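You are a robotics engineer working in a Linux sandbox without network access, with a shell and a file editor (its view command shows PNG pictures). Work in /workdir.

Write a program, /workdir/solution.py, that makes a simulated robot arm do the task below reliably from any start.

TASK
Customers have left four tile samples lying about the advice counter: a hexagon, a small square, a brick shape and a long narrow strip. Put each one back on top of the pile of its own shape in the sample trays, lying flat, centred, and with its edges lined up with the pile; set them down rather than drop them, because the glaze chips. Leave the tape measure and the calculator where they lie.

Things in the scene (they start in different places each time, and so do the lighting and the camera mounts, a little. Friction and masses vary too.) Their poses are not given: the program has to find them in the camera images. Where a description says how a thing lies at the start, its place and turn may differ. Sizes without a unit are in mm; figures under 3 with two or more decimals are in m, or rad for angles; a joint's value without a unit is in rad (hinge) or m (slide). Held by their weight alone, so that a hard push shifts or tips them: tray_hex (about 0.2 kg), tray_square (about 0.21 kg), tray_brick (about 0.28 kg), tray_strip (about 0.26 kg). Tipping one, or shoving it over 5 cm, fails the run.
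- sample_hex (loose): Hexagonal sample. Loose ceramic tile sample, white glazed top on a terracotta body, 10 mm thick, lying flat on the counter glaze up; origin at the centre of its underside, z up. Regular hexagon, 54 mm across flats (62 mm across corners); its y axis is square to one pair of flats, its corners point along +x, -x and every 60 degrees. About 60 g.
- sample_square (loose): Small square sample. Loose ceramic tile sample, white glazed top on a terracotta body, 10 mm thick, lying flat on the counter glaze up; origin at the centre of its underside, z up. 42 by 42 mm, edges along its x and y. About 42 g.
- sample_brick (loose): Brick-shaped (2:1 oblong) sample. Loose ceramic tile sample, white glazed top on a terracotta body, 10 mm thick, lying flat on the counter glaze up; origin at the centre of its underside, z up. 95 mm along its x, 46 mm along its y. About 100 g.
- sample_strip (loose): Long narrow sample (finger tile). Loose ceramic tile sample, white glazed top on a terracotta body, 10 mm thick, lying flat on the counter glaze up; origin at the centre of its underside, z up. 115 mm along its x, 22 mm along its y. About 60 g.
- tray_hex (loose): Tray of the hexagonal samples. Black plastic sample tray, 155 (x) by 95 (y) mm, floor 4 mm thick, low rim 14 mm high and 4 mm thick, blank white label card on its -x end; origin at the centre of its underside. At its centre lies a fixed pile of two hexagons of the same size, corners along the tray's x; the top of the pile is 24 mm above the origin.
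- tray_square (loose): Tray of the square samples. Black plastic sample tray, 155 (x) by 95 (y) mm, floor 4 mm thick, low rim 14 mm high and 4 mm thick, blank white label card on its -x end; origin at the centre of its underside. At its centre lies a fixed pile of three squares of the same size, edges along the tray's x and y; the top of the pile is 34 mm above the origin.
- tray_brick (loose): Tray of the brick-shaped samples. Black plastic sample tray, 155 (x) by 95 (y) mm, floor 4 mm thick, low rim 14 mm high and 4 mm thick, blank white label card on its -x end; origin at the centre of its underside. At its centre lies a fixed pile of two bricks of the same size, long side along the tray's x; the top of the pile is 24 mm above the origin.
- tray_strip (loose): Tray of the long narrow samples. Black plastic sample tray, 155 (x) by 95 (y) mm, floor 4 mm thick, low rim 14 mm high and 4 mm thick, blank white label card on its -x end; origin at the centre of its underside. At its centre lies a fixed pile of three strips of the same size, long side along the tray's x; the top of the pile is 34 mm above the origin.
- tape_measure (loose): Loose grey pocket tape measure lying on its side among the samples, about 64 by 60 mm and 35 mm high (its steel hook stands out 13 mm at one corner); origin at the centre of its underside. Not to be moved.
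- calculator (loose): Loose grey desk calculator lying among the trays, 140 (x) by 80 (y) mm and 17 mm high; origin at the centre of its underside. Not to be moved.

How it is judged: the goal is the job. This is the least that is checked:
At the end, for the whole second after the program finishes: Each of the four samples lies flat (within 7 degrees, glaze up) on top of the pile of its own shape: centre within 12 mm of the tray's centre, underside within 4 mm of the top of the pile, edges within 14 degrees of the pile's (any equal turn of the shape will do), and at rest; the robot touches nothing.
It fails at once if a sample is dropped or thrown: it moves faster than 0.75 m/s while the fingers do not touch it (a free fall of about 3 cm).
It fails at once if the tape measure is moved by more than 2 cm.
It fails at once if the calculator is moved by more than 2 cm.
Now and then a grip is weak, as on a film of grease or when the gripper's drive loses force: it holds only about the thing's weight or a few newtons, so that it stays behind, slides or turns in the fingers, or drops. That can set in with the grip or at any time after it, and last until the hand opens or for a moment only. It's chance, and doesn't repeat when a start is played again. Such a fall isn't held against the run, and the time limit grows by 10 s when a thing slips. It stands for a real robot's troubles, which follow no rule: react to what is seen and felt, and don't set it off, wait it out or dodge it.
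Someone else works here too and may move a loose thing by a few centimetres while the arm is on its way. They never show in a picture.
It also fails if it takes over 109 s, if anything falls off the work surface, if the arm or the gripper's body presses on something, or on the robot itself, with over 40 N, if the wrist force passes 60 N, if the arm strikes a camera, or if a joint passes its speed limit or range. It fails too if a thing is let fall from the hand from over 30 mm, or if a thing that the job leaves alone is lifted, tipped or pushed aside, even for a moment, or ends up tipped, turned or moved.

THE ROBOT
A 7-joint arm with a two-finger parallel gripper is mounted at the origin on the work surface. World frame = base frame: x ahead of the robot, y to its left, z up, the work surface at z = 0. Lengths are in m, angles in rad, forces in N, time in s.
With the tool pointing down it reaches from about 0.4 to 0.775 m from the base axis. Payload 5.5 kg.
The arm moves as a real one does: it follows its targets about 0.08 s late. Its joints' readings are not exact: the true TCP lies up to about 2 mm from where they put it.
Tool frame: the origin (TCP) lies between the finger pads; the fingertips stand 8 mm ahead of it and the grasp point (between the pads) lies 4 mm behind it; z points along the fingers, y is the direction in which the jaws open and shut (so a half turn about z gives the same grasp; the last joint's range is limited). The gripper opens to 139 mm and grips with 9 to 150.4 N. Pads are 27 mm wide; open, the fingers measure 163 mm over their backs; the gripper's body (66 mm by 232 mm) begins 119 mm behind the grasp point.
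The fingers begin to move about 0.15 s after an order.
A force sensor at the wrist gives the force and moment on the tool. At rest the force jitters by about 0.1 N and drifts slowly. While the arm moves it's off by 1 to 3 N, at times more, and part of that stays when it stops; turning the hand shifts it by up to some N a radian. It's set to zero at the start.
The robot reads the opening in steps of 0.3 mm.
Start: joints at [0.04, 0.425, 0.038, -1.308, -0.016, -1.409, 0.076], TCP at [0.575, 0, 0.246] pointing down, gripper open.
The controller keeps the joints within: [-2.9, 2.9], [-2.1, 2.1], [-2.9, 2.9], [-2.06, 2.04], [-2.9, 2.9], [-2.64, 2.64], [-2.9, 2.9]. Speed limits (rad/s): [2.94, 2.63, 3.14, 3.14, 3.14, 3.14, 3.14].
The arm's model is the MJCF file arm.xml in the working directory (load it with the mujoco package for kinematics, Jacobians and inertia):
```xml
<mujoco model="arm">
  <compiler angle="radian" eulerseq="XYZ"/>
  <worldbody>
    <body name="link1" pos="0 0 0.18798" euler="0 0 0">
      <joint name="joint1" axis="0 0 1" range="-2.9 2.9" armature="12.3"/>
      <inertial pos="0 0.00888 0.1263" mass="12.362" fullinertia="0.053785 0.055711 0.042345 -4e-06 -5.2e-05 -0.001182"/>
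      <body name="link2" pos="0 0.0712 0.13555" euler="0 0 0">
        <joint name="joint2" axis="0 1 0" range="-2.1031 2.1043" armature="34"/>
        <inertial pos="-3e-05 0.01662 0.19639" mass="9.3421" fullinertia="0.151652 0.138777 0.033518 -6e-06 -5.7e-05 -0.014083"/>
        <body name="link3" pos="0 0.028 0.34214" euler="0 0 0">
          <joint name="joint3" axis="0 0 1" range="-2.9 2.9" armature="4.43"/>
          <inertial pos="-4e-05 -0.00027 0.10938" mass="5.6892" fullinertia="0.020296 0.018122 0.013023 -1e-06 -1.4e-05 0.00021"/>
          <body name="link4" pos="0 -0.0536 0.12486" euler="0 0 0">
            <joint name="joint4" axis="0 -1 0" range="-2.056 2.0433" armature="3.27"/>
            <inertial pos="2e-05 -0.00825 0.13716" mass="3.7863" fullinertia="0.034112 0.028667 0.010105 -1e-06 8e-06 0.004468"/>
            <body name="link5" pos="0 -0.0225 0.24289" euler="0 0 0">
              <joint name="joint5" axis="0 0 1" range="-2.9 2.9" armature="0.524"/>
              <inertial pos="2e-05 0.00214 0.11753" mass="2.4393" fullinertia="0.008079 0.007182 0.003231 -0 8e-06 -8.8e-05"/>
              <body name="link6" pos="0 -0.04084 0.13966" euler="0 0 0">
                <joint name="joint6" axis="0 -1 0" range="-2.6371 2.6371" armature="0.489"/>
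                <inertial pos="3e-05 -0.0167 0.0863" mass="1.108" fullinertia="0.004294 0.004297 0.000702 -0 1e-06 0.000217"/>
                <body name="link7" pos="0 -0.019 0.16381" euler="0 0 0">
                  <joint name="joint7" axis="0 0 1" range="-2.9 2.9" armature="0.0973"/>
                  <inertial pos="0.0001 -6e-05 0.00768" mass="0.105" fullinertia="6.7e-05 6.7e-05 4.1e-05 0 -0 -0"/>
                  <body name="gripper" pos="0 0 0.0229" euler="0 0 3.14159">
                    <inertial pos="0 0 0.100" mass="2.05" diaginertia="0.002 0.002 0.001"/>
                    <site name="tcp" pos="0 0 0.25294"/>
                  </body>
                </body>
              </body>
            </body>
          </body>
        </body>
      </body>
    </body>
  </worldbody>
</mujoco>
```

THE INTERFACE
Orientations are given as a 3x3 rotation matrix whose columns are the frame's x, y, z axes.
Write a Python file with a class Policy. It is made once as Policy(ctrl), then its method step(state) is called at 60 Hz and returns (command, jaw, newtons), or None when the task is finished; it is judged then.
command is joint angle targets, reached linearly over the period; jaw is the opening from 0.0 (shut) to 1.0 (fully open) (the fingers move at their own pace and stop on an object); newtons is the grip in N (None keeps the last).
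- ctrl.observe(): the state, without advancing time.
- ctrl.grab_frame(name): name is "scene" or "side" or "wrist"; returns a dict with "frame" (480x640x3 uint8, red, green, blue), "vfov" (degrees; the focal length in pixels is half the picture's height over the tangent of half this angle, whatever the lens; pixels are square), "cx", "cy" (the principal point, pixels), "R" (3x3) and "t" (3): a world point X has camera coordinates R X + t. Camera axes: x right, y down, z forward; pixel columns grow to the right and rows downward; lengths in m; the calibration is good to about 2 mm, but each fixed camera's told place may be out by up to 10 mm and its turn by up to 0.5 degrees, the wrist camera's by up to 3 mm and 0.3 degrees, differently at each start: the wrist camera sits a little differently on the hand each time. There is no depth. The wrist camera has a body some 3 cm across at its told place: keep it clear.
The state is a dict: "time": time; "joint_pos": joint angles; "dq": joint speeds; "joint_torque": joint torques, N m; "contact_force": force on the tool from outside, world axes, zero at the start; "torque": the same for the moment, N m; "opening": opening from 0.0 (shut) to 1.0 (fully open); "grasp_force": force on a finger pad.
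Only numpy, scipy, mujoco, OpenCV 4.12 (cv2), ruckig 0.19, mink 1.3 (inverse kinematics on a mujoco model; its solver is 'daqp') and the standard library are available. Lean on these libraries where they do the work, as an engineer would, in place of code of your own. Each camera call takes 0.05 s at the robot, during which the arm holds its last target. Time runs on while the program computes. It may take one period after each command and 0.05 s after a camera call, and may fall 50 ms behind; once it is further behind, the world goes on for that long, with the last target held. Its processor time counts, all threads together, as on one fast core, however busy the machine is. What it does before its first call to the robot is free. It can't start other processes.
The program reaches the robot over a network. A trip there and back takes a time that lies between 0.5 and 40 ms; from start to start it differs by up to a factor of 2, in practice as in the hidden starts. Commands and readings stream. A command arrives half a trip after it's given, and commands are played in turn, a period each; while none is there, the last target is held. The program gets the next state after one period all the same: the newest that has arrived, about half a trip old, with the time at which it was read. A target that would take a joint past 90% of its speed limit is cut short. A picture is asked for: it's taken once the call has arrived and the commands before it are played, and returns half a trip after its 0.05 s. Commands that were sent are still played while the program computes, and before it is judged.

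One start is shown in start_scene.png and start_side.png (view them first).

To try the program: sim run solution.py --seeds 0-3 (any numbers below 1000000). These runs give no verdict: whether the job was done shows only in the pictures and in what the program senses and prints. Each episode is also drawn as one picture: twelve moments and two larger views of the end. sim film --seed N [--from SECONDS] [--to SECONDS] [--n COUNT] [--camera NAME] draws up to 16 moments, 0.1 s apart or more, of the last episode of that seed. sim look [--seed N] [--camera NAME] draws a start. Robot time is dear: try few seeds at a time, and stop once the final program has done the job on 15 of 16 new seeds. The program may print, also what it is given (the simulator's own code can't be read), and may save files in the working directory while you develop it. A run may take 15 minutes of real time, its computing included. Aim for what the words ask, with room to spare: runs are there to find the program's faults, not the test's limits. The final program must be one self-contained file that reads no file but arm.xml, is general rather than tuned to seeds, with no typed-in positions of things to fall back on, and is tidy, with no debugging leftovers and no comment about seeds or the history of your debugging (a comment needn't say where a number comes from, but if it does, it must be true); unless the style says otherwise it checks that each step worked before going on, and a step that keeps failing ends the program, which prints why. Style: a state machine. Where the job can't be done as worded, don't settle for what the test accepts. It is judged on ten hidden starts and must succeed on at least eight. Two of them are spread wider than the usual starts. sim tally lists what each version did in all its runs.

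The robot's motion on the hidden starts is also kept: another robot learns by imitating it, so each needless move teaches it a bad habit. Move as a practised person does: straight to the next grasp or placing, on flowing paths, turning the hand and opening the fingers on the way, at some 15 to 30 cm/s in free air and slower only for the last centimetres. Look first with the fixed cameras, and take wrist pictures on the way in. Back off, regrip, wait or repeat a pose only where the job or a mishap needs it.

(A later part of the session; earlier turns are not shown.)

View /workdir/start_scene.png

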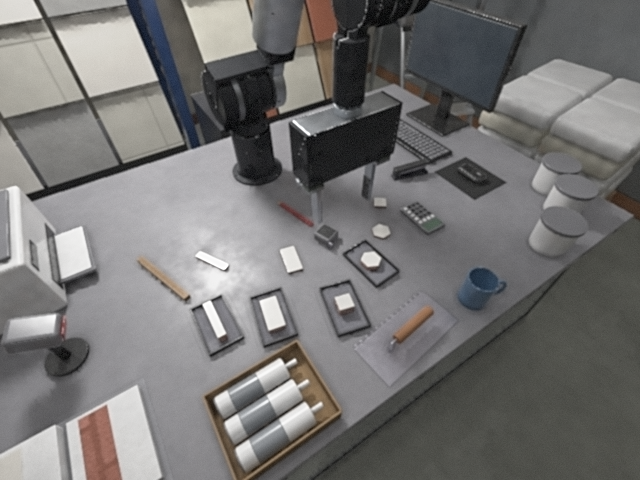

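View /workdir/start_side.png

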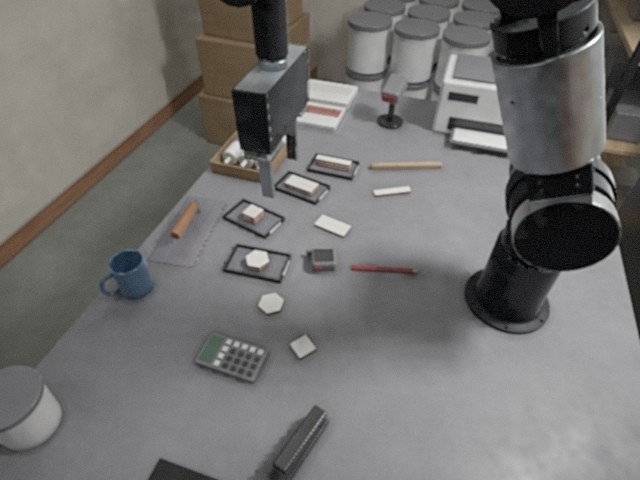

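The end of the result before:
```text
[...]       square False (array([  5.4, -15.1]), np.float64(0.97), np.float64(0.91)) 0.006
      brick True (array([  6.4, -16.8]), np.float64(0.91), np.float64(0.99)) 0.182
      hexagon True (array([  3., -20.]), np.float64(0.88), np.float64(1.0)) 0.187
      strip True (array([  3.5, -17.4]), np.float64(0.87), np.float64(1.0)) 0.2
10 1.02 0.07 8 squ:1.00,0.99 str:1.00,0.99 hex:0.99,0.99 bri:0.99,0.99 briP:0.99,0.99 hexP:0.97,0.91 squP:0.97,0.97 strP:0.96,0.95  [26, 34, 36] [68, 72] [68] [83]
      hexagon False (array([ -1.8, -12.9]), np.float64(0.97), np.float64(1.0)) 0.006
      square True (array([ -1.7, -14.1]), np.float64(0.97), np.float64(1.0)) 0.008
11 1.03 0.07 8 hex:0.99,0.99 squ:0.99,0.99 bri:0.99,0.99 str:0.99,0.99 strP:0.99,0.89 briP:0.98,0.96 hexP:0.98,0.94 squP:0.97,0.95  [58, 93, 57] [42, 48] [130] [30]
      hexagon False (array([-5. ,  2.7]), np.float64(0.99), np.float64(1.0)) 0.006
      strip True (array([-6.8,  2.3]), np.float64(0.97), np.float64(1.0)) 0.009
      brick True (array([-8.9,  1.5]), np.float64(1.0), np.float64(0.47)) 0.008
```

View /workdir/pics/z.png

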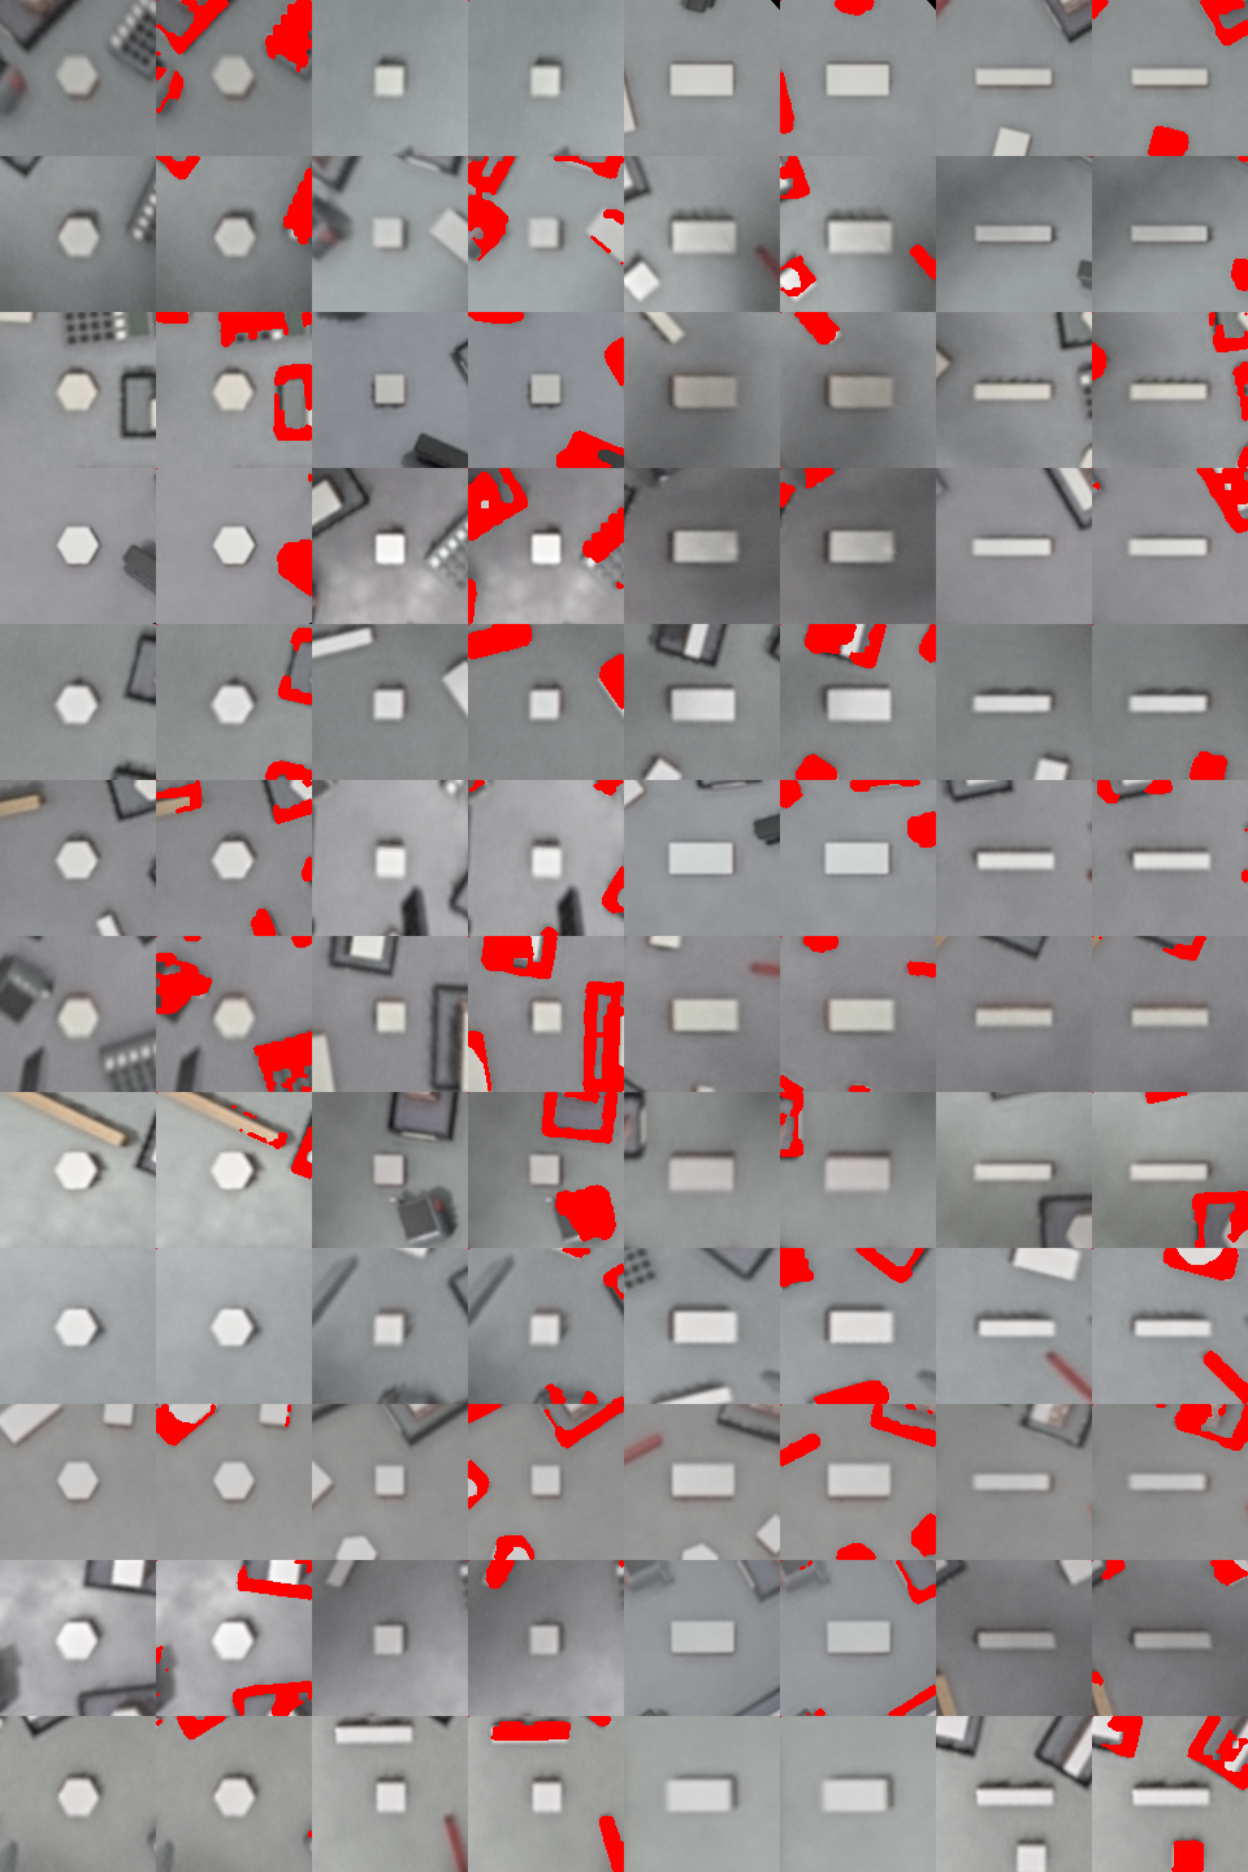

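```bash
cd /workdir; python - <<'E'
s=open('dev/p2_vision.py').read()
s=s.replace("field = cv2.copyMakeBorder(np.dstack(slopes), half, half, half, half, cv2.BORDER_CONSTANT)","field = np.dstack(slopes)")
s=s.replace("(corner[0] + c * cell, corner[1] + r * cell,","(corner[0] + (c + half) * cell, corner[1] + (r + half) * cell,")
s=s.replace("(0.14, -0.66), (132, 264), 0.005, 0.02","(0.10, -0.72), (144, 288), 0.005, 0.02")
s=s.replace("cell, half = 0.0025, 0.08 +","cell, half = 0.0035, 0.075 +")
s=s.replace("max(axis=2) > 0.14\n            odd = (outlines | (np.abs(level - counter).max(axis=2) > 0.25)).astype(np.uint8)","max(axis=2) > 0.10\n            tinted = np.ptp(level - counter, axis=2) > 0.12\n            odd = (outlines | tinted | (np.abs(level - counter).max(axis=2) > 0.2)).astype(np.uint8)")
open('dev/p2_vision.py','w').write(s)
E
cat > dev/p3_motion.py <<'E'
# ------------------------------------------------------------------ motion

class Profile:
    """A jerk-limited motion of some axes that can be given a new target at any moment."""

    def __init__(self, position):
        count = len(position)
        self.position, self.velocity, self.acceleration = np.array(position), np.zeros(count), np.zeros(count)
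        self.target = self.position
        self.planner, self.trajectory = ruckig.Ruckig(count), ruckig.Trajectory(count)
        self.clock = self.duration = 0.0

    @property
    def time_left(self):
        return self.duration - self.clock

    def aim(self, target, speed, acceleration, jerk, end_speed=0.0):
        count = len(self.position)
        request = ruckig.InputParameter(count)
        request.current_position, request.current_velocity = list(self.position), list(self.velocity)
        request.current_acceleration = list(self.acceleration)
        request.target_position, request.target_velocity = list(target), [end_speed] * count
        request.max_velocity, request.max_acceleration, request.max_jerk = list(speed), list(acceleration), list(jerk)
        request.synchronization = ruckig.Synchronization.Phase
        self.planner.calculate(request, self.trajectory)
        self.target, self.clock, self.duration = np.array(target), 0.0, self.trajectory.duration

    def advance(self):
        if self.duration > 0:
            self.clock += DT
            self.position, self.velocity, self.acceleration = map(np.array, self.trajectory.at_time(self.clock))


class Arm:
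    """Moves the hand. Travel over the counter and height are separate profiles that overlap into arcs.

    Travel is planned in radius and bearing, so that no path cuts inside the arm's reach.
    """

    def __init__(self):
        model = mujoco.MjModel.from_xml_path("arm.xml")
        self.commanded, self.measured = mink.Configuration(model), mink.Configuration(model)
        self.hand_task = mink.FrameTask("tcp", "site", position_cost=1.0, orientation_cost=0.3)
        self.elbow_task = mink.PostureTask(model, cost=[0, 0, 0.01, 0, 0, 0, 0])
        self.limits = [mink.ConfigurationLimit(model, min_distance_from_limits=0.03)]

    def start(self, joints):
        self.commanded.update(joints)
        hand = self.hand_at(joints)
        self.travel, self.height = Profile(self.coordinates(hand, 0.0)), Profile([hand[2, 3]])
        self.elbow = joints[2]

    def hand_at(self, joints):
        self.measured.update(joints)
        return self.measured.get_transform_frame_to_world("tcp", "site").as_matrix() @ np.linalg.inv(TCP_IN_HAND)

    @staticmethod
    def twist(hand):
        """The hand's turn away from facing straight out, which the last joint has to provide."""
        return wrap(yaw_of(hand) - np.arctan2(hand[1, 3], hand[0, 3]))

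    @classmethod
    def coordinates(cls, hand, _=None):
        x, y = hand[:2, 3]
        bearing = np.arctan2(y, x)
        yaw = bearing + cls.twist(hand)
        lean = Rotation.from_matrix(hand[:3, :3] @ pose_at(yaw=-yaw)[:3, :3]).as_rotvec()
        return np.array([np.hypot(x, y), bearing, yaw, lean[0], lean[1]])

    @property
    def z(self):
        return self.height.position[0]

    @property
    def hand(self):
        radius, bearing, yaw, *lean = self.travel.position
        hand = pose_at(radius * np.cos(bearing), radius * np.sin(bearing), self.z, yaw)
        hand[:3, :3] = Rotation.from_rotvec([*lean, 0]).as_matrix() @ hand[:3, :3]
        return hand

    def travel_to(self, hand):
        target = self.coordinates(hand)
        radius = max(target[0], self.travel.position[0])
        way = np.abs(target - self.travel.position)[:2] * [1, radius]
        share = np.maximum(way / max(np.hypot(*way), 1e-6), 0.5) / [1, radius]
        self.travel.aim(target, [*(TRAVEL_SPEED * share), 1.7, 0.6, 0.6],
                        [*(0.8 * share), 5, 2, 2], [*(5 * share), 30, 15, 15])

    def go_to_height(self, z, speed=LIFT_SPEED, end_speed=0.0):
        self.height.aim([z], [speed], [0.8], [6.0], end_speed)

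    def stop_at_height(self, z):
        self.height = Profile([z])

    def advance(self):
        self.travel.advance()
        self.height.advance()
        # Close to the base the elbow swings aside, which keeps its joint off the limit.
        swing = -0.12 * np.logaddexp(0, (0.44 - self.travel.position[0]) / 0.015)
        self.elbow += 0.2 * (swing - self.elbow)
        self.elbow_task.set_target(np.array([0, 0, self.elbow, 0, 0, 0, 0]))
        self.hand_task.set_target(mink.SE3.from_matrix(self.hand @ TCP_IN_HAND))
        for _ in range(2):
            speeds = mink.solve_ik(self.commanded, [self.hand_task, self.elbow_task], DT, "daqp",
                                   damping=1e-6, limits=self.limits)
            self.commanded.integrate_inplace(speeds, DT)
        return self.commanded.q


E
python - <<'E'
s=open('/workdir/dev/p1_head.py').read()
s=s.replace('''REACH = (0.34, 0.80)
''','''REACH = (0.34, 0.80)
MAX_TWIST = 2.4

# Motion. Heights are those of the fingertips.
TRAVEL_SPEED, LIFT_SPEED, TOUCH_SPEED = 0.27, 0.20, 0.015
APPROACH_HEIGHT, CARRY_HEIGHT = 0.095, 0.075
TIP_HEIGHT = 0.0025  # above the underside of a gripped sample
JAW_CLEARANCE = 0.008  # between each open finger and the sample
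GRIP_FORCE = 30.0
MAX_TRIES = 4
''')
open('/workdir/dev/p1_head.py','w').write(s)
E
cat > dev/p4_policy.py <<'E'
# ---------------------------------------------------------------- planning

@dataclass
class Job:
    """What is known about one sample and its tray."""
    shape: Shape
    sample: np.ndarray = None
    tray: np.ndarray = None
    surroundings: Surroundings = None
    tries: int = 0
    done: bool = False

    @property
    def opening(self):
        return self.shape.width + 2 * JAW_CLEARANCE

    def grips(self):
        """Each usable pose of the hand in the sample's frame, with a penalty in seconds."""
        spare = (self.shape.length - FINGER_WIDTH) / 2
        for turn, shift in itertools.product(range(self.shape.symmetry), (0, -0.012, 0.012, -0.024, 0.024)):
            grip = pose_at(yaw=turn * self.shape.period) @ pose_at(x=shift, z=TIP_HEIGHT)
            if (shift == 0 or spare > 0.03) and abs(Arm.twist(self.sample @ grip)) < MAX_TWIST:
                squeeze = max(0.0, 0.010 - self.surroundings.room(grip, self.opening))
                yield grip, 1e5 * squeeze ** 2 + 150 * abs(shift)

    def seat(self, grip, start):
        """The sample's pose on the pile, in the tray's frame, that needs the least turning of the hand."""
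        seats = [pose_at(z=self.shape.pile_top, yaw=k * self.shape.period) for k in range(self.shape.symmetry)]
        return min(seats, key=lambda seat: placing_cost(start, self.tray @ seat @ grip))


def move_cost(a, b):
    """Roughly the seconds that a move between two hand poses takes, with turning counted a little extra."""
    turn = abs(Arm.coordinates(a)[2] - Arm.coordinates(b)[2])
    return max(gap(a, b) / TRAVEL_SPEED, turn / 1.7) + 0.15 * turn


def placing_cost(a, b):
    # The camera has to face the way of the trays to see the pile ahead of the held sample.
    return move_cost(a, b) + 5 * max(0.0, abs(Arm.twist(b)) - 1.5)


def plan(hand, jobs):
    """The job and the grip that begin the quickest way through all the jobs."""
    options = {}
    for job in jobs:
        options[job] = []
        for grip, penalty in sorted(job.grips(), key=lambda option: option[1])[:max(4, job.shape.symmetry)]:
            pick = job.sample @ grip
            place = job.tray @ job.seat(grip, pick) @ grip
            options[job].append((grip, pick, place, penalty + placing_cost(pick, place)))
    known = {}

    def best(start, left):
        key = id(start), left
        if key not in known:
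            known[key] = min(((move_cost(start, pick) + cost + best(place, left - {job})[0], job, grip)
                              for job in left for grip, pick, place, cost in options[job]),
                             key=lambda way: way[0], default=(0.0, None, None))
        return known[key]

    return best(hand, frozenset(jobs))[1:]


# ----------------------------------------------------------- state machine

class State(Enum):
    SURVEY = auto()
    LEAVE = auto()
    APPROACH = auto()
    DESCEND = auto()
    GRIP = auto()
    LIFT = auto()
    CARRY = auto()
    LOWER = auto()
    TOUCH = auto()
    RELEASE = auto()
    WITHDRAW = auto()
    DONE = auto()


class Policy:
    def __init__(self, ctrl):
        self.ctrl = ctrl
        self.arm = Arm()
        self.jobs = [Job(shape) for shape in SHAPES]
        self.state, self.entered = State.SURVEY, 0.0
        self.jaw = JAW_SPAN
        self.mount = None
        self.offsets = {"scene": np.zeros(3), "side": np.zeros(3)}
        self.forces = []

    def step(self, reading):
        self.now = reading["time"]
        if self.mount is None:
            self.arm.start(np.array(reading["joint_pos"]))
        self.hand = self.arm.hand_at(np.array(reading["joint_pos"]))
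        self.opening = reading["opening"] * JAW_SPAN
        self.grasp_force = reading["grasp_force"]
        self.forces = self.forces[-20:] + [reading["contact_force"][2]]
        following = getattr(self, self.state.name.lower())()
        if following is not None:
            self.state, self.entered = following, self.now
        if self.state is State.DONE:
            return None
        return self.arm.advance(), self.jaw / JAW_SPAN, GRIP_FORCE

    def say(self, message):
        print(f"{self.now:5.1f} s  {message}")

    def give_up(self, why):
        self.say("giving up: " + why)
        return State.DONE

    def look(self, camera="wrist"):
        view = View(self.ctrl.grab_frame(camera))
        if camera == "wrist":
            if self.mount is None:
                self.mount = np.linalg.inv(self.hand) @ view.pose
            view.hand = view.pose @ np.linalg.inv(self.mount)
            view.hide_hand(view.hand, self.opening, 0.003)
        else:
            view.hide_hand(self.hand, self.opening, 0.008)
        return view

    def survey(self):
        views = [self.look("scene"), self.look("side")]
        wrist = self.look()
        things = identify(views, SHAPES)
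        shifts = {view: [] for view in views}
        for (shape, is_pile), group in things.items():
            guess = mean_pose(group)
            edges = (PILE_EDGES if is_pile else SAMPLE_EDGES)[shape]
            if wrist.judge(edges, guess).seen > 0.7:
                fit = (track_tray if is_pile else track_sample)(wrist, shape, guess)
                if fit:
                    for s in group:
                        shifts[s.view].append(fit.pose[:3, 3] - s.pose[:3, 3])
        for job in self.jobs:
            if (job.shape, False) not in things or (job.shape, True) not in things:
                return self.give_up("missing " + job.shape.name)
            group = things[job.shape, False]
            first = yaw_of(group[0].pose)
            job.surroundings = Surroundings(job.shape, [
                (s.view, pose_at(*s.pose[:3, 3], first + wrap(yaw_of(s.pose) - first, job.shape.period))) for s in group])
        for group in things.values():
            for s in group:
                if shifts[s.view]:
                    s.pose[:3, 3] += np.median(shifts[s.view], axis=0)
        for job in self.jobs:
            job.sample, job.tray = mean_pose(things[job.shape, False]), mean_pose(things[job.shape, True])
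        return self.next_job()

    def next_job(self):
        left = [job for job in self.jobs if not job.done]
        self.arm.go_to_height(APPROACH_HEIGHT)
        self.floor = min(self.arm.z, 0.06)
        if not left:
            return State.WITHDRAW
        self.job, self.grip_pose = plan(self.arm.hand, left)
        self.job.tries += 1
        if self.job.tries > MAX_TRIES:
            return self.give_up("tries")
        return State.LEAVE

    def leave(self):
        if self.arm.z > self.floor + 0.012:
            self.arm.travel_to(self.job.sample @ self.grip_pose)
            self.sinking = False
            return State.APPROACH

    def sight_sample(self):
        job = self.job
        fit = track_sample(self.look(), job.shape, job.sample)
        if fit:
            self.say(f"{job.shape.name} sample {(fit.pose - job.sample)[:2, 3] * 1e3} {np.degrees(wrap(yaw_of(fit.pose) - yaw_of(job.sample))):.1f} q {fit.quality:.2f} seen {fit.seen:.2f}")
            job.sample = fit.pose
            self.arm.travel_to(job.sample @ self.grip_pose)
        return fit

    def approach(self):
        job, arm = self.job, self.arm
        if arm.z > 0.065:
            self.jaw = job.opening
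        if arm.travel.time_left < 0.18 and arm.z < APPROACH_HEIGHT + 0.03:
            if not self.sight_sample():
                return self.give_up("no sample")
            self.looked = False
            return State.DESCEND

    def descend(self):
        job, arm = self.job, self.arm
        goal = (job.sample @ self.grip_pose)[2, 3]
        if not self.sinking and arm.travel.time_left < 0.4:
            self.sinking = True
            arm.go_to_height(goal + 0.025, end_speed=-0.07)
        if self.sinking and not self.looked and arm.height.time_left <= 0:
            self.looked = True
            self.sight_sample()
            arm.go_to_height(goal, 0.07)
        if self.looked and arm.height.time_left < 0.1:
            self.jaw = 0.0
            return State.GRIP

    def grip(self):
        if self.grasp_force > 0.7 * GRIP_FORCE:
            self.say(f"grip {self.opening * 1e3:.1f}")
            self.arm.go_to_height(CARRY_HEIGHT)
            self.held = np.linalg.inv(self.grip_pose)
            self.seat = self.job.seat(self.grip_pose, self.arm.hand)
            return State.LIFT
        if self.now - self.entered > 2:
            return self.give_up("no grip")

    @property
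    def placing(self):
        return self.job.tray @ self.seat @ np.linalg.inv(self.held)

    def lift(self):
        if self.arm.z > 0.02:
            self.arm.travel_to(self.placing)
            return State.CARRY

    def sight_tray(self):
        job = self.job
        view = self.look()
        edges = SAMPLE_EDGES[job.shape]
        view.clear[:] = 0
        view.clear[4:-4, 4:-4] = 1
        view.hide_hand(view.hand, self.opening + 0.03, 0.003)
        fit = view.judge(edges, refine([view], edges, view.hand @ self.held, IN_THE_JAWS, (14, 8, 4, 3, 2)))
        held = np.linalg.inv(view.hand) @ fit.pose
        self.say(f"held {held[:3, 3] * 1e3} {np.degrees(Rotation.from_matrix((held @ self.grip_pose)[:3, :3]).as_rotvec())} q {fit.quality:.2f} {fit.seen:.2f}")
        if fit.quality > 0.6:
            self.held = self.held.copy()
            self.held[:2, 3] = held[:2, 3]
        view.hide_hand(view.hand, self.opening, 0.004)
        view.hide(transform(view.hand @ self.held, prism(job.shape.outline + 0.002 * np.sign(job.shape.outline), 0, THICKNESS)))
        fit = track_tray(view, job.shape, job.tray)
        if fit:
            self.say(f"{job.shape.name} tray {(fit.pose - job.tray)[:2, 3] * 1e3} {np.degrees(wrap(yaw_of(fit.pose) - yaw_of(job.tray))):.1f} q {fit.quality:.2f} seen {fit.seen:.2f}")
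            if fit.seen > 0.3 or gap(fit.pose, job.tray) > 0.004:
                job.tray = fit.pose
        self.arm.travel_to(self.placing)
        return fit

    def carry(self):
        if self.opening < self.job.shape.width - 0.006:
            return self.give_up("lost")
        if gap(self.arm.hand, self.placing) < 0.07:
            self.sight_tray()
            self.sinking = self.looked = False
            return State.LOWER

    def lower(self):
        arm, goal = self.arm, self.placing[2, 3]
        if not self.sinking and arm.travel.time_left < 0.3:
            self.sinking = True
            arm.go_to_height(goal + 0.018, end_speed=-0.05)
        if self.sinking and not self.looked and arm.height.time_left <= 0:
            self.looked = True
            self.sight_tray()
            arm.go_to_height(goal + 0.004, 0.06, -TOUCH_SPEED)
        if self.looked and arm.height.time_left <= 0:
            self.baseline = np.mean(self.forces[-4:])
            return State.TOUCH

    def touch(self):
        if self.forces[-1] - self.baseline > 4 or self.arm.z < self.placing[2, 3] - 0.005:
            self.say(f"touch {(self.hand[2, 3] - self.placing[2, 3]) * 1e3:.1f}")
            self.arm.stop_at_height(self.hand[2, 3])
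            self.jaw = self.job.opening
            return State.RELEASE

    def release(self):
        job = self.job
        if self.opening > job.shape.width + 0.008:
            view = self.look()
            fit = fit_flat(view, SAMPLE_EDGES[job.shape], job.tray @ self.seat)
            d = np.linalg.inv(job.tray @ self.seat) @ fit.pose
            self.say(f"placed {d[:2, 3] * 1e3} {np.degrees(yaw_of(d)):.1f} q {fit.quality:.2f}")
            job.done = True
            return self.next_job()

    def withdraw(self):
        if self.arm.height.time_left < -0.1:
            return State.DONE
E
sed -i 's/^@dataclass\nclass Job/X/' dev/p4_policy.py; python - <<'E'
p='/workdir/dev/p4_policy.py'; s=open(p).read().replace('@dataclass\nclass Job','@dataclass(eq=False)\nclass Job'); open(p,'w').write(s)
E
cat > dev/rec.py <<'E'


import pickle as _pk, time as _tm
np.set_printoptions(precision=1, suppress=True)
_Base = Policy
class _Ctrl:
    def __init__(s, c, log): s.c, s.log = c, log
    def grab_frame(s, n):
        f = s.c.grab_frame(n); s.log['frames'].append((len(s.log['steps']), n, f)); return f
    def observe(s): return s.c.observe()
class Policy(_Base):
    def __init__(s, ctrl):
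        s.log = {'frames': [], 'steps': []}
        super().__init__(_Ctrl(ctrl, s.log))
    def step(s, st):
        t = _tm.process_time(); out = None
        try:
            out = super().step(st)
        finally:
            s.log['steps'].append((st, out and (np.array(out[0]), out[1]), s.state.name, _tm.process_time() - t))
            if out is None:
                n = f'data/run_{_tm.time_ns()}.pkl'; print(n); _pk.dump(s.log, open(n, 'wb'))
        return out
E
cat > dev/build.sh <<'E'
cd /workdir; cat dev/p1_head.py dev/p2_vision.py dev/p3_motion.py dev/p4_policy.py > solution.py; cat solution.py dev/rec.py > dev/recorded.py
E
sh dev/build.sh; python dev/tv.py | grep -v "^  " | cut -c1-14; time sim run dev/recorded.py --seeds 0
```

```text
0 0.83 0.06 8 
1 0.81 0.07 8 
2 0.81 0.06 8 
3 0.8 0.07 8 b
4 0.8 0.06 8 b
5 0.81 0.06 8 
6 0.78 0.07 8 
7 0.84 0.08 8 
8 0.81 0.07 8 
9 0.82 0.07 8 
10 0.77 0.07 8
11 0.81 0.08 8
seed 0: ran (28.67 s, 0.42 s of it while the program computed)
  peaks (forces smoothed over 0.04 s; joint_speed as a share of its limit): {'wrist_N': 32.97, 'joint_speed': 0.36}
  printed:
      1.5 s  square sample [ 0.6 -2.5] 0.3 q 0.97 seen 1.00
      3.3 s  grip 42.0
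      5.7 s  held [ 1.3 -1.  -1.5] [ 0.  -0.4  0.4] q 0.96 0.71
      5.7 s  square tray [-0.  -1.5] -1.2 q 0.84 seen 0.86
      6.4 s  held [ 1.3 -1.  -1.6] [ 0.  -0.5 -0.3] q 0.89 0.71
      6.4 s  square tray [0.8 0.7] -2.2 q 0.88 seen 0.27
      7.2 s  touch -0.7
      7.4 s  placed [-0.   0.2] -0.9 q 0.00
      9.0 s  strip sample [-2.1 -0.7] -0.3 q 0.97 seen 0.79
     10.4 s  grip 21.8
     11.4 s  held [ 1.2 -0.1 -2.2] [ 0.  -1.8 -1. ] q 0.79 0.63
     11.4 s  strip tray [ 0.3 -3.5] -0.5 q 0.84 seen 1.00
     12.1 s  held [ 3.8 -0.4 -2. ] [-0.  -3.7 -0.9] q 0.82 0.64
     12.1 s  strip tray [ 0.2 -1.6] 0.3 q 0.93 seen 0.00
     12.9 s  touch -0.9
     13.1 s  placed [ 1.3 -0.4] 0.1 q 0.30
     15.0 s  brick sample [-4.5  3.8] -0.6 q 0.98 seen 0.79
     15.7 s  brick sample [ 0.  -0.2] 0.0 q 0.85 seen 0.69
     16.4 s  grip 45.8
     18.7 s  held [ 1.3 -0.9 -1.3] [ 0.  -3.5  0.1] q 0.82 0.63
     18.7 s  brick tray [-0.1 -2.3] -0.5 q 0.99 seen 0.96
     19.5 s  held [ 1.2 -0.9 -1.3] [ 0.  -2.8  0.3] q 0.96 0.63
     19.5 s  brick tray [ 1.5 -1.6] 2.0 q 0.69 seen 0.15
     20.2 s  touch -0.8
     20.4 s  placed [ 0.6 -0.1] 0.6 q 0.00
     22.5 s  hexagon sample [-0.5 -1. ] -1.0 q 0.95 seen 1.00
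     23.9 s  grip 53.7
     24.7 s  held [ 1.4 -0.8 -1.9] [ 1.3 -0.7 -0.4] q 0.89 0.67
     24.7 s  hexagon tray [-0.6 -2.5] -0.2 q 0.95 seen 1.00
     25.5 s  held [ 1.5 -0.7 -1.8] [ 2. -1.  0.] q 0.97 0.67
     25.5 s  hexagon tray [ 0.4 -0.8] 0.4 q 1.00 seen 0.17
     26.3 s  touch -1.2
     26.5 s  placed [-0.3 -0.3] -0.1 q 0.15
    data/run_1799219794233553653.pkl
seed 0 drawn, picture: /workdir/pics/film_13_0.png
1 run

real	0m41.448s
user	0m0.044s
sys	0m0.010s
```

View /workdir/pics/film_13_0.png

```bash
cd /workdir; python -c "import matplotlib" ; cat > dev/plot.py <<'E'
import sys,pickle,glob,numpy as np,cv2
sys.path.insert(0,'.'); import solution as S
f=sys.argv[1] if len(sys.argv)>1 and sys.argv[1]!='-' else sorted(glob.glob('data/run_*'))[-1]
L=pickle.load(open(f,'rb')); A=S.Arm()
st=L['steps'][:-1]
t=np.array([s[0]['time'] for s in st]); P=np.array([A.hand_at(s[0]['joint_pos'])[:3,3] for s in st]); C=np.array([A.hand_at(s[1][0])[:3,3] for s in st])
import mujoco
V=[]
for s in st:
    A.measured.update(s[0]['joint_pos']); V.append(np.linalg.norm((A.measured.get_frame_jacobian('tcp','site')@s[0]['dq'])[:3]))
V=np.array(V)
F=np.array([s[0]['contact_force'] for s in st]); O=np.array([s[0]['opening']*139 for s in st]); G=np.array([s[0]['grasp_force'] for s in st])
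t0,t1=(float(sys.argv[2]),float(sys.argv[3])) if len(sys.argv)>3 else (0,t[-1])
W=1800;H=230
def panel(ys,lo,hi,name):
    im=np.full((H,W,3),255,np.uint8)
    X=lambda x:((x-t0)/(t1-t0)*W).astype(int)
    for k in np.arange(np.ceil(t0),t1): cv2.line(im,(int(X(k)),0),(int(X(k)),H),(225,225,225)); cv2.putText(im,'%d'%k,(int(X(k)),H-4),0,.4,(0,0,0))
    for i,n,_ in L['frames']: x=int(X(t[min(i,len(t)-1)])); cv2.line(im,(x,0),(x,H),(0,200,255))
    cv2.line(im,(0,int(H*hi/(hi-lo))),(W,int(H*hi/(hi-lo))),(200,200,200))
    for y,c in zip(ys,[(200,0,0),(0,0,200),(0,150,0)]): cv2.polylines(im,[np.c_[X(t),((hi-y)/(hi-lo)*H).astype(int)].astype(np.int32)],False,c,1,cv2.LINE_AA)
    cv2.putText(im,f'{name} [{lo},{hi}]',(5,15),0,.5,(0,0,0)); im[-1]=0; return im
cv2.imwrite('pics/plot.png',np.vstack([panel([P[:,2],C[:,2]],0,.15,'z'),panel([V],0,.4,'speed'),panel([F[:,2],F[:,0],F[:,1]],-10,35,'Fz Fx Fy'),panel([O,G],0,140,'opening, grip'),panel(((P-C)*1e3).T,-10,10,'err')]))
fr=[x for x in L['frames'] if x[1]=='wrist'][1:]
ims=[cv2.resize(x[2]['frame'][:370],None,fx=.6,fy=.6,interpolation=cv2.INTER_AREA) for x in fr]
for im,x in zip(ims,fr): cv2.putText(im,'%.1f'%t[min(x[0],len(t)-1)],(3,15),0,.5,(255,255,0))
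ims+=[ims[0]*0]*(-len(ims)%5)
cv2.imwrite('pics/frames.png',np.vstack([np.hstack(ims[i:i+5]) for i in range(0,len(ims),5)])[...,::-1])
print('slow steps',[(round(s[0]['time'],1),s[2],round(s[3],3)) for s in st if s[3]>0.03])
E
python dev/plot.py - 0 14
```

View /workdir/pics/plot.png

View /workdir/pics/frames.png

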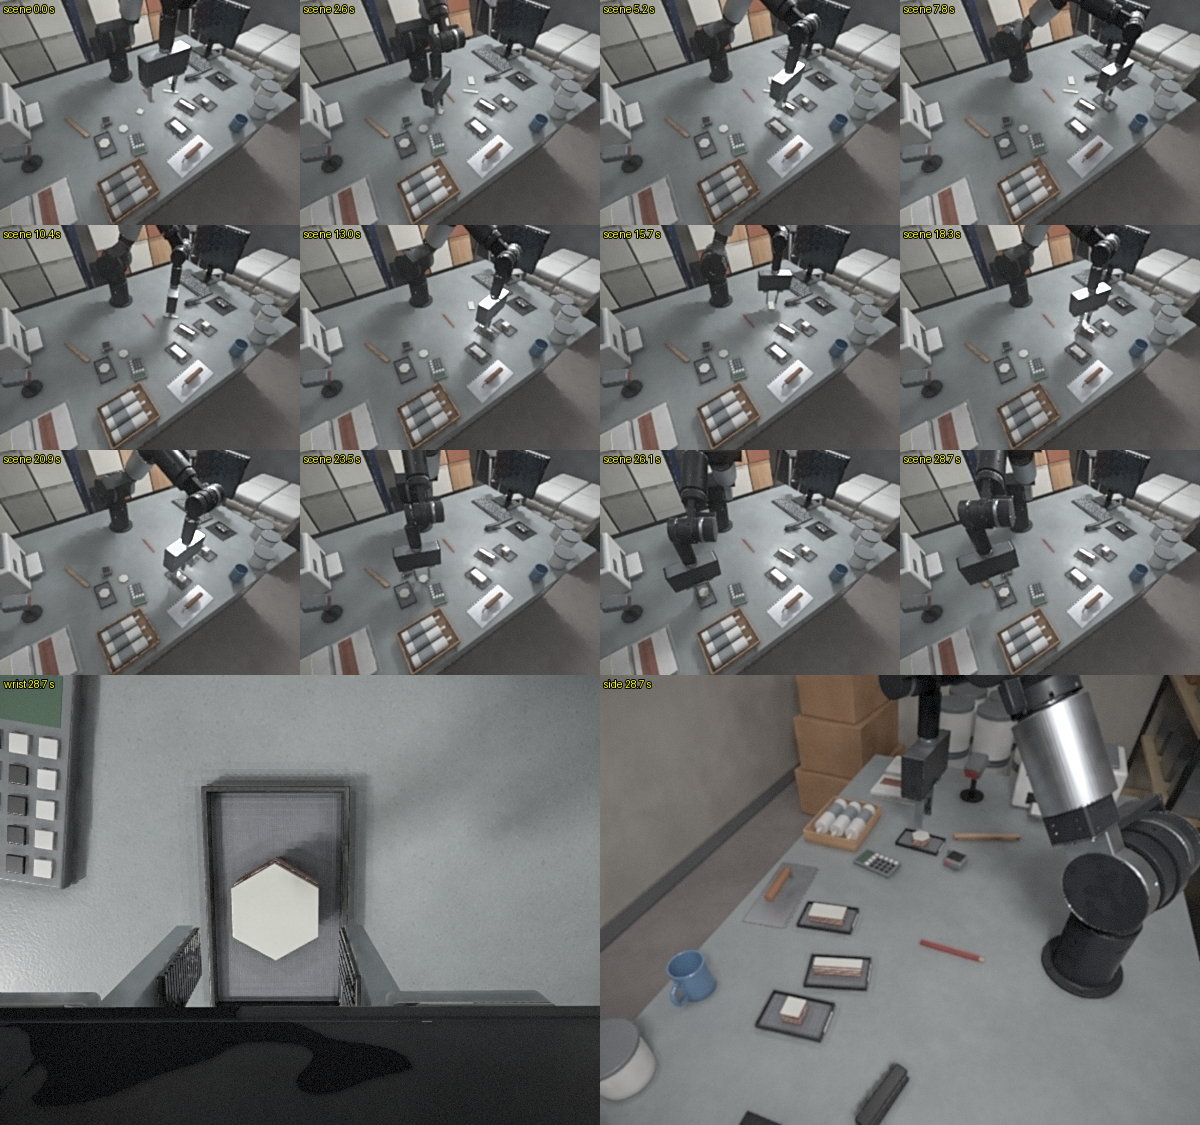

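```text
slow steps [(0.0, 'LEAVE', 1.023), (2.6, 'DESCEND', 0.041), (7.4, 'LEAVE', 0.064), (9.7, 'DESCEND', 0.034), (13.1, 'LEAVE', 0.039), (15.7, 'DESCEND', 0.038), (19.5, 'LOWER', 0.072), (20.4, 'LEAVE', 0.031), (23.2, 'DESCEND', 0.043), (24.7, 'LOWER', 0.031)]
Traceback (most recent call last):
  File "<string>", line 1, in <module>
    import matplotlib
ModuleNotFoundError: No module named 'matplotlib'
```

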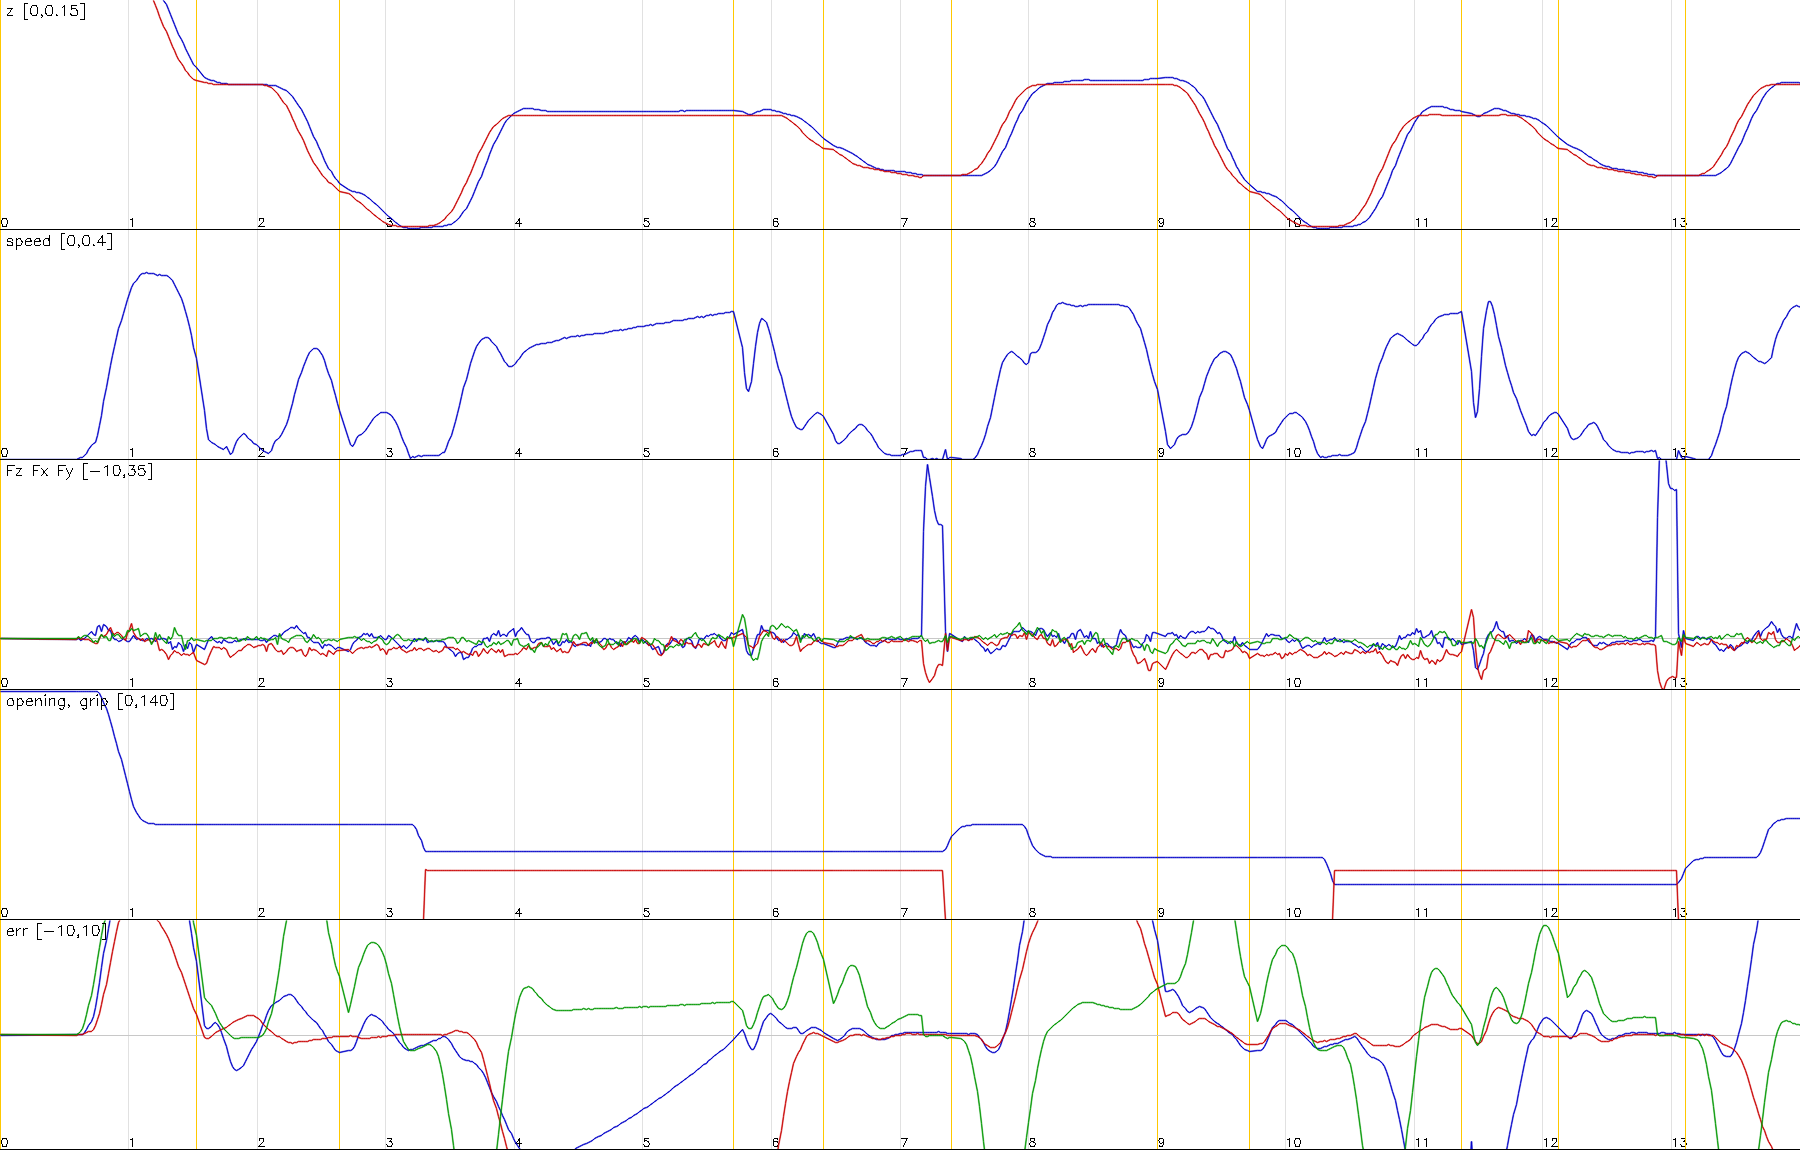

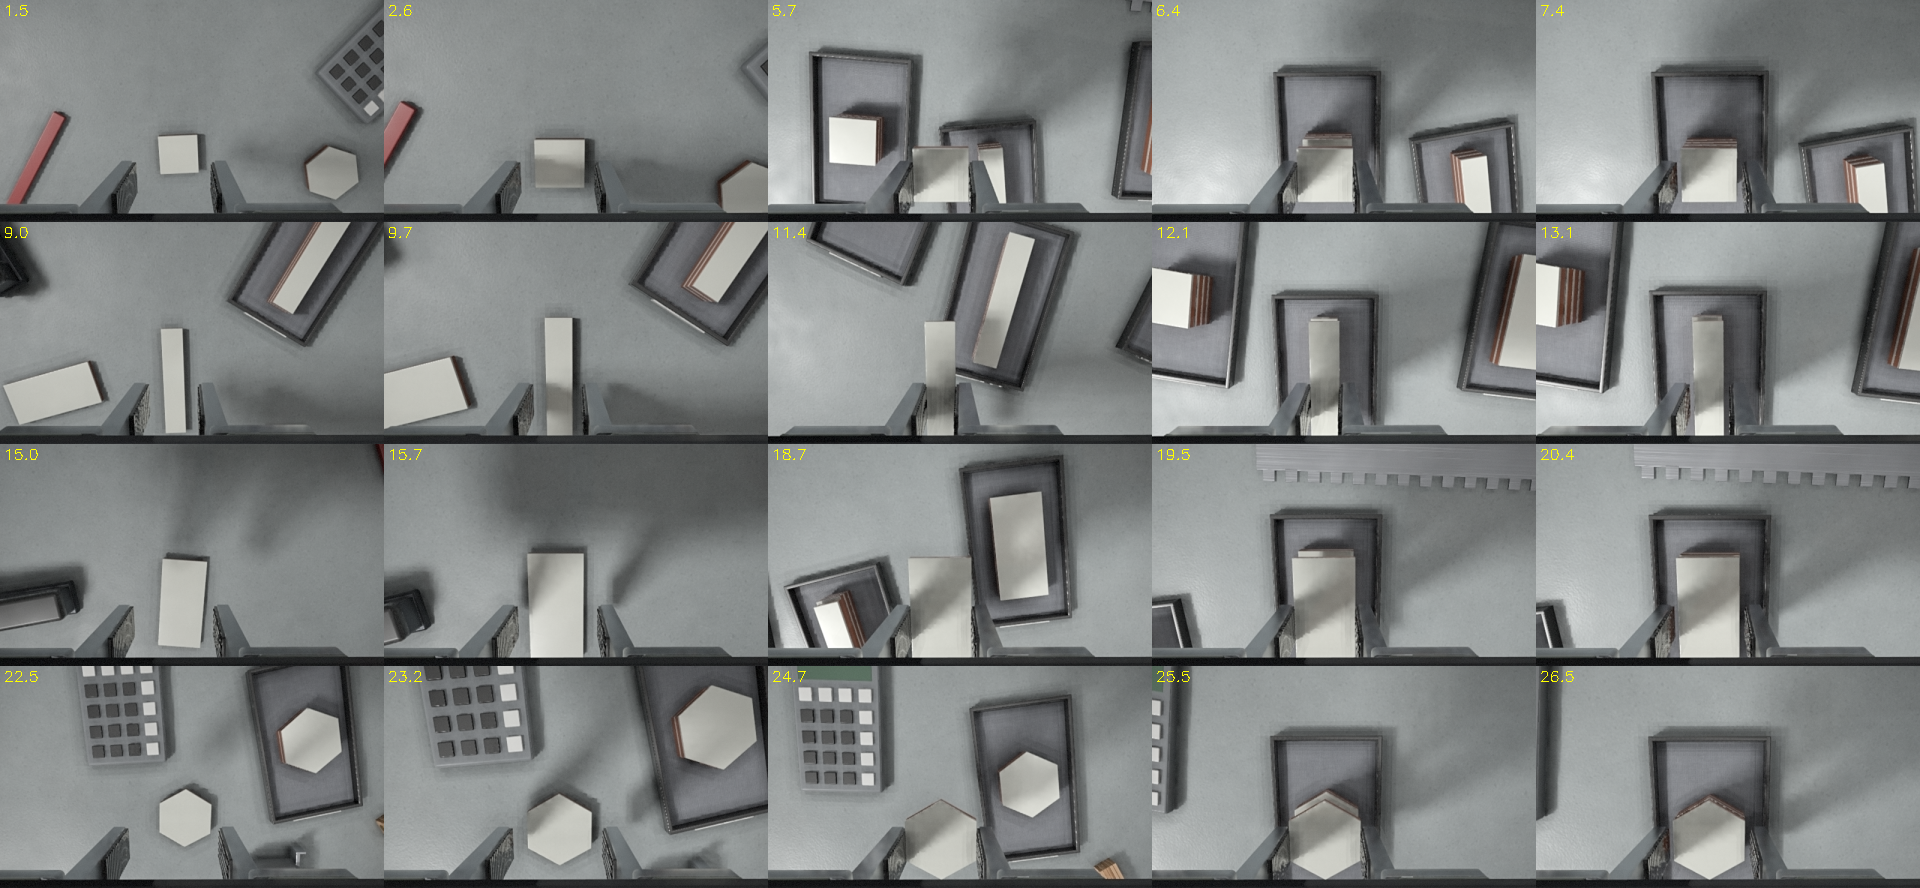

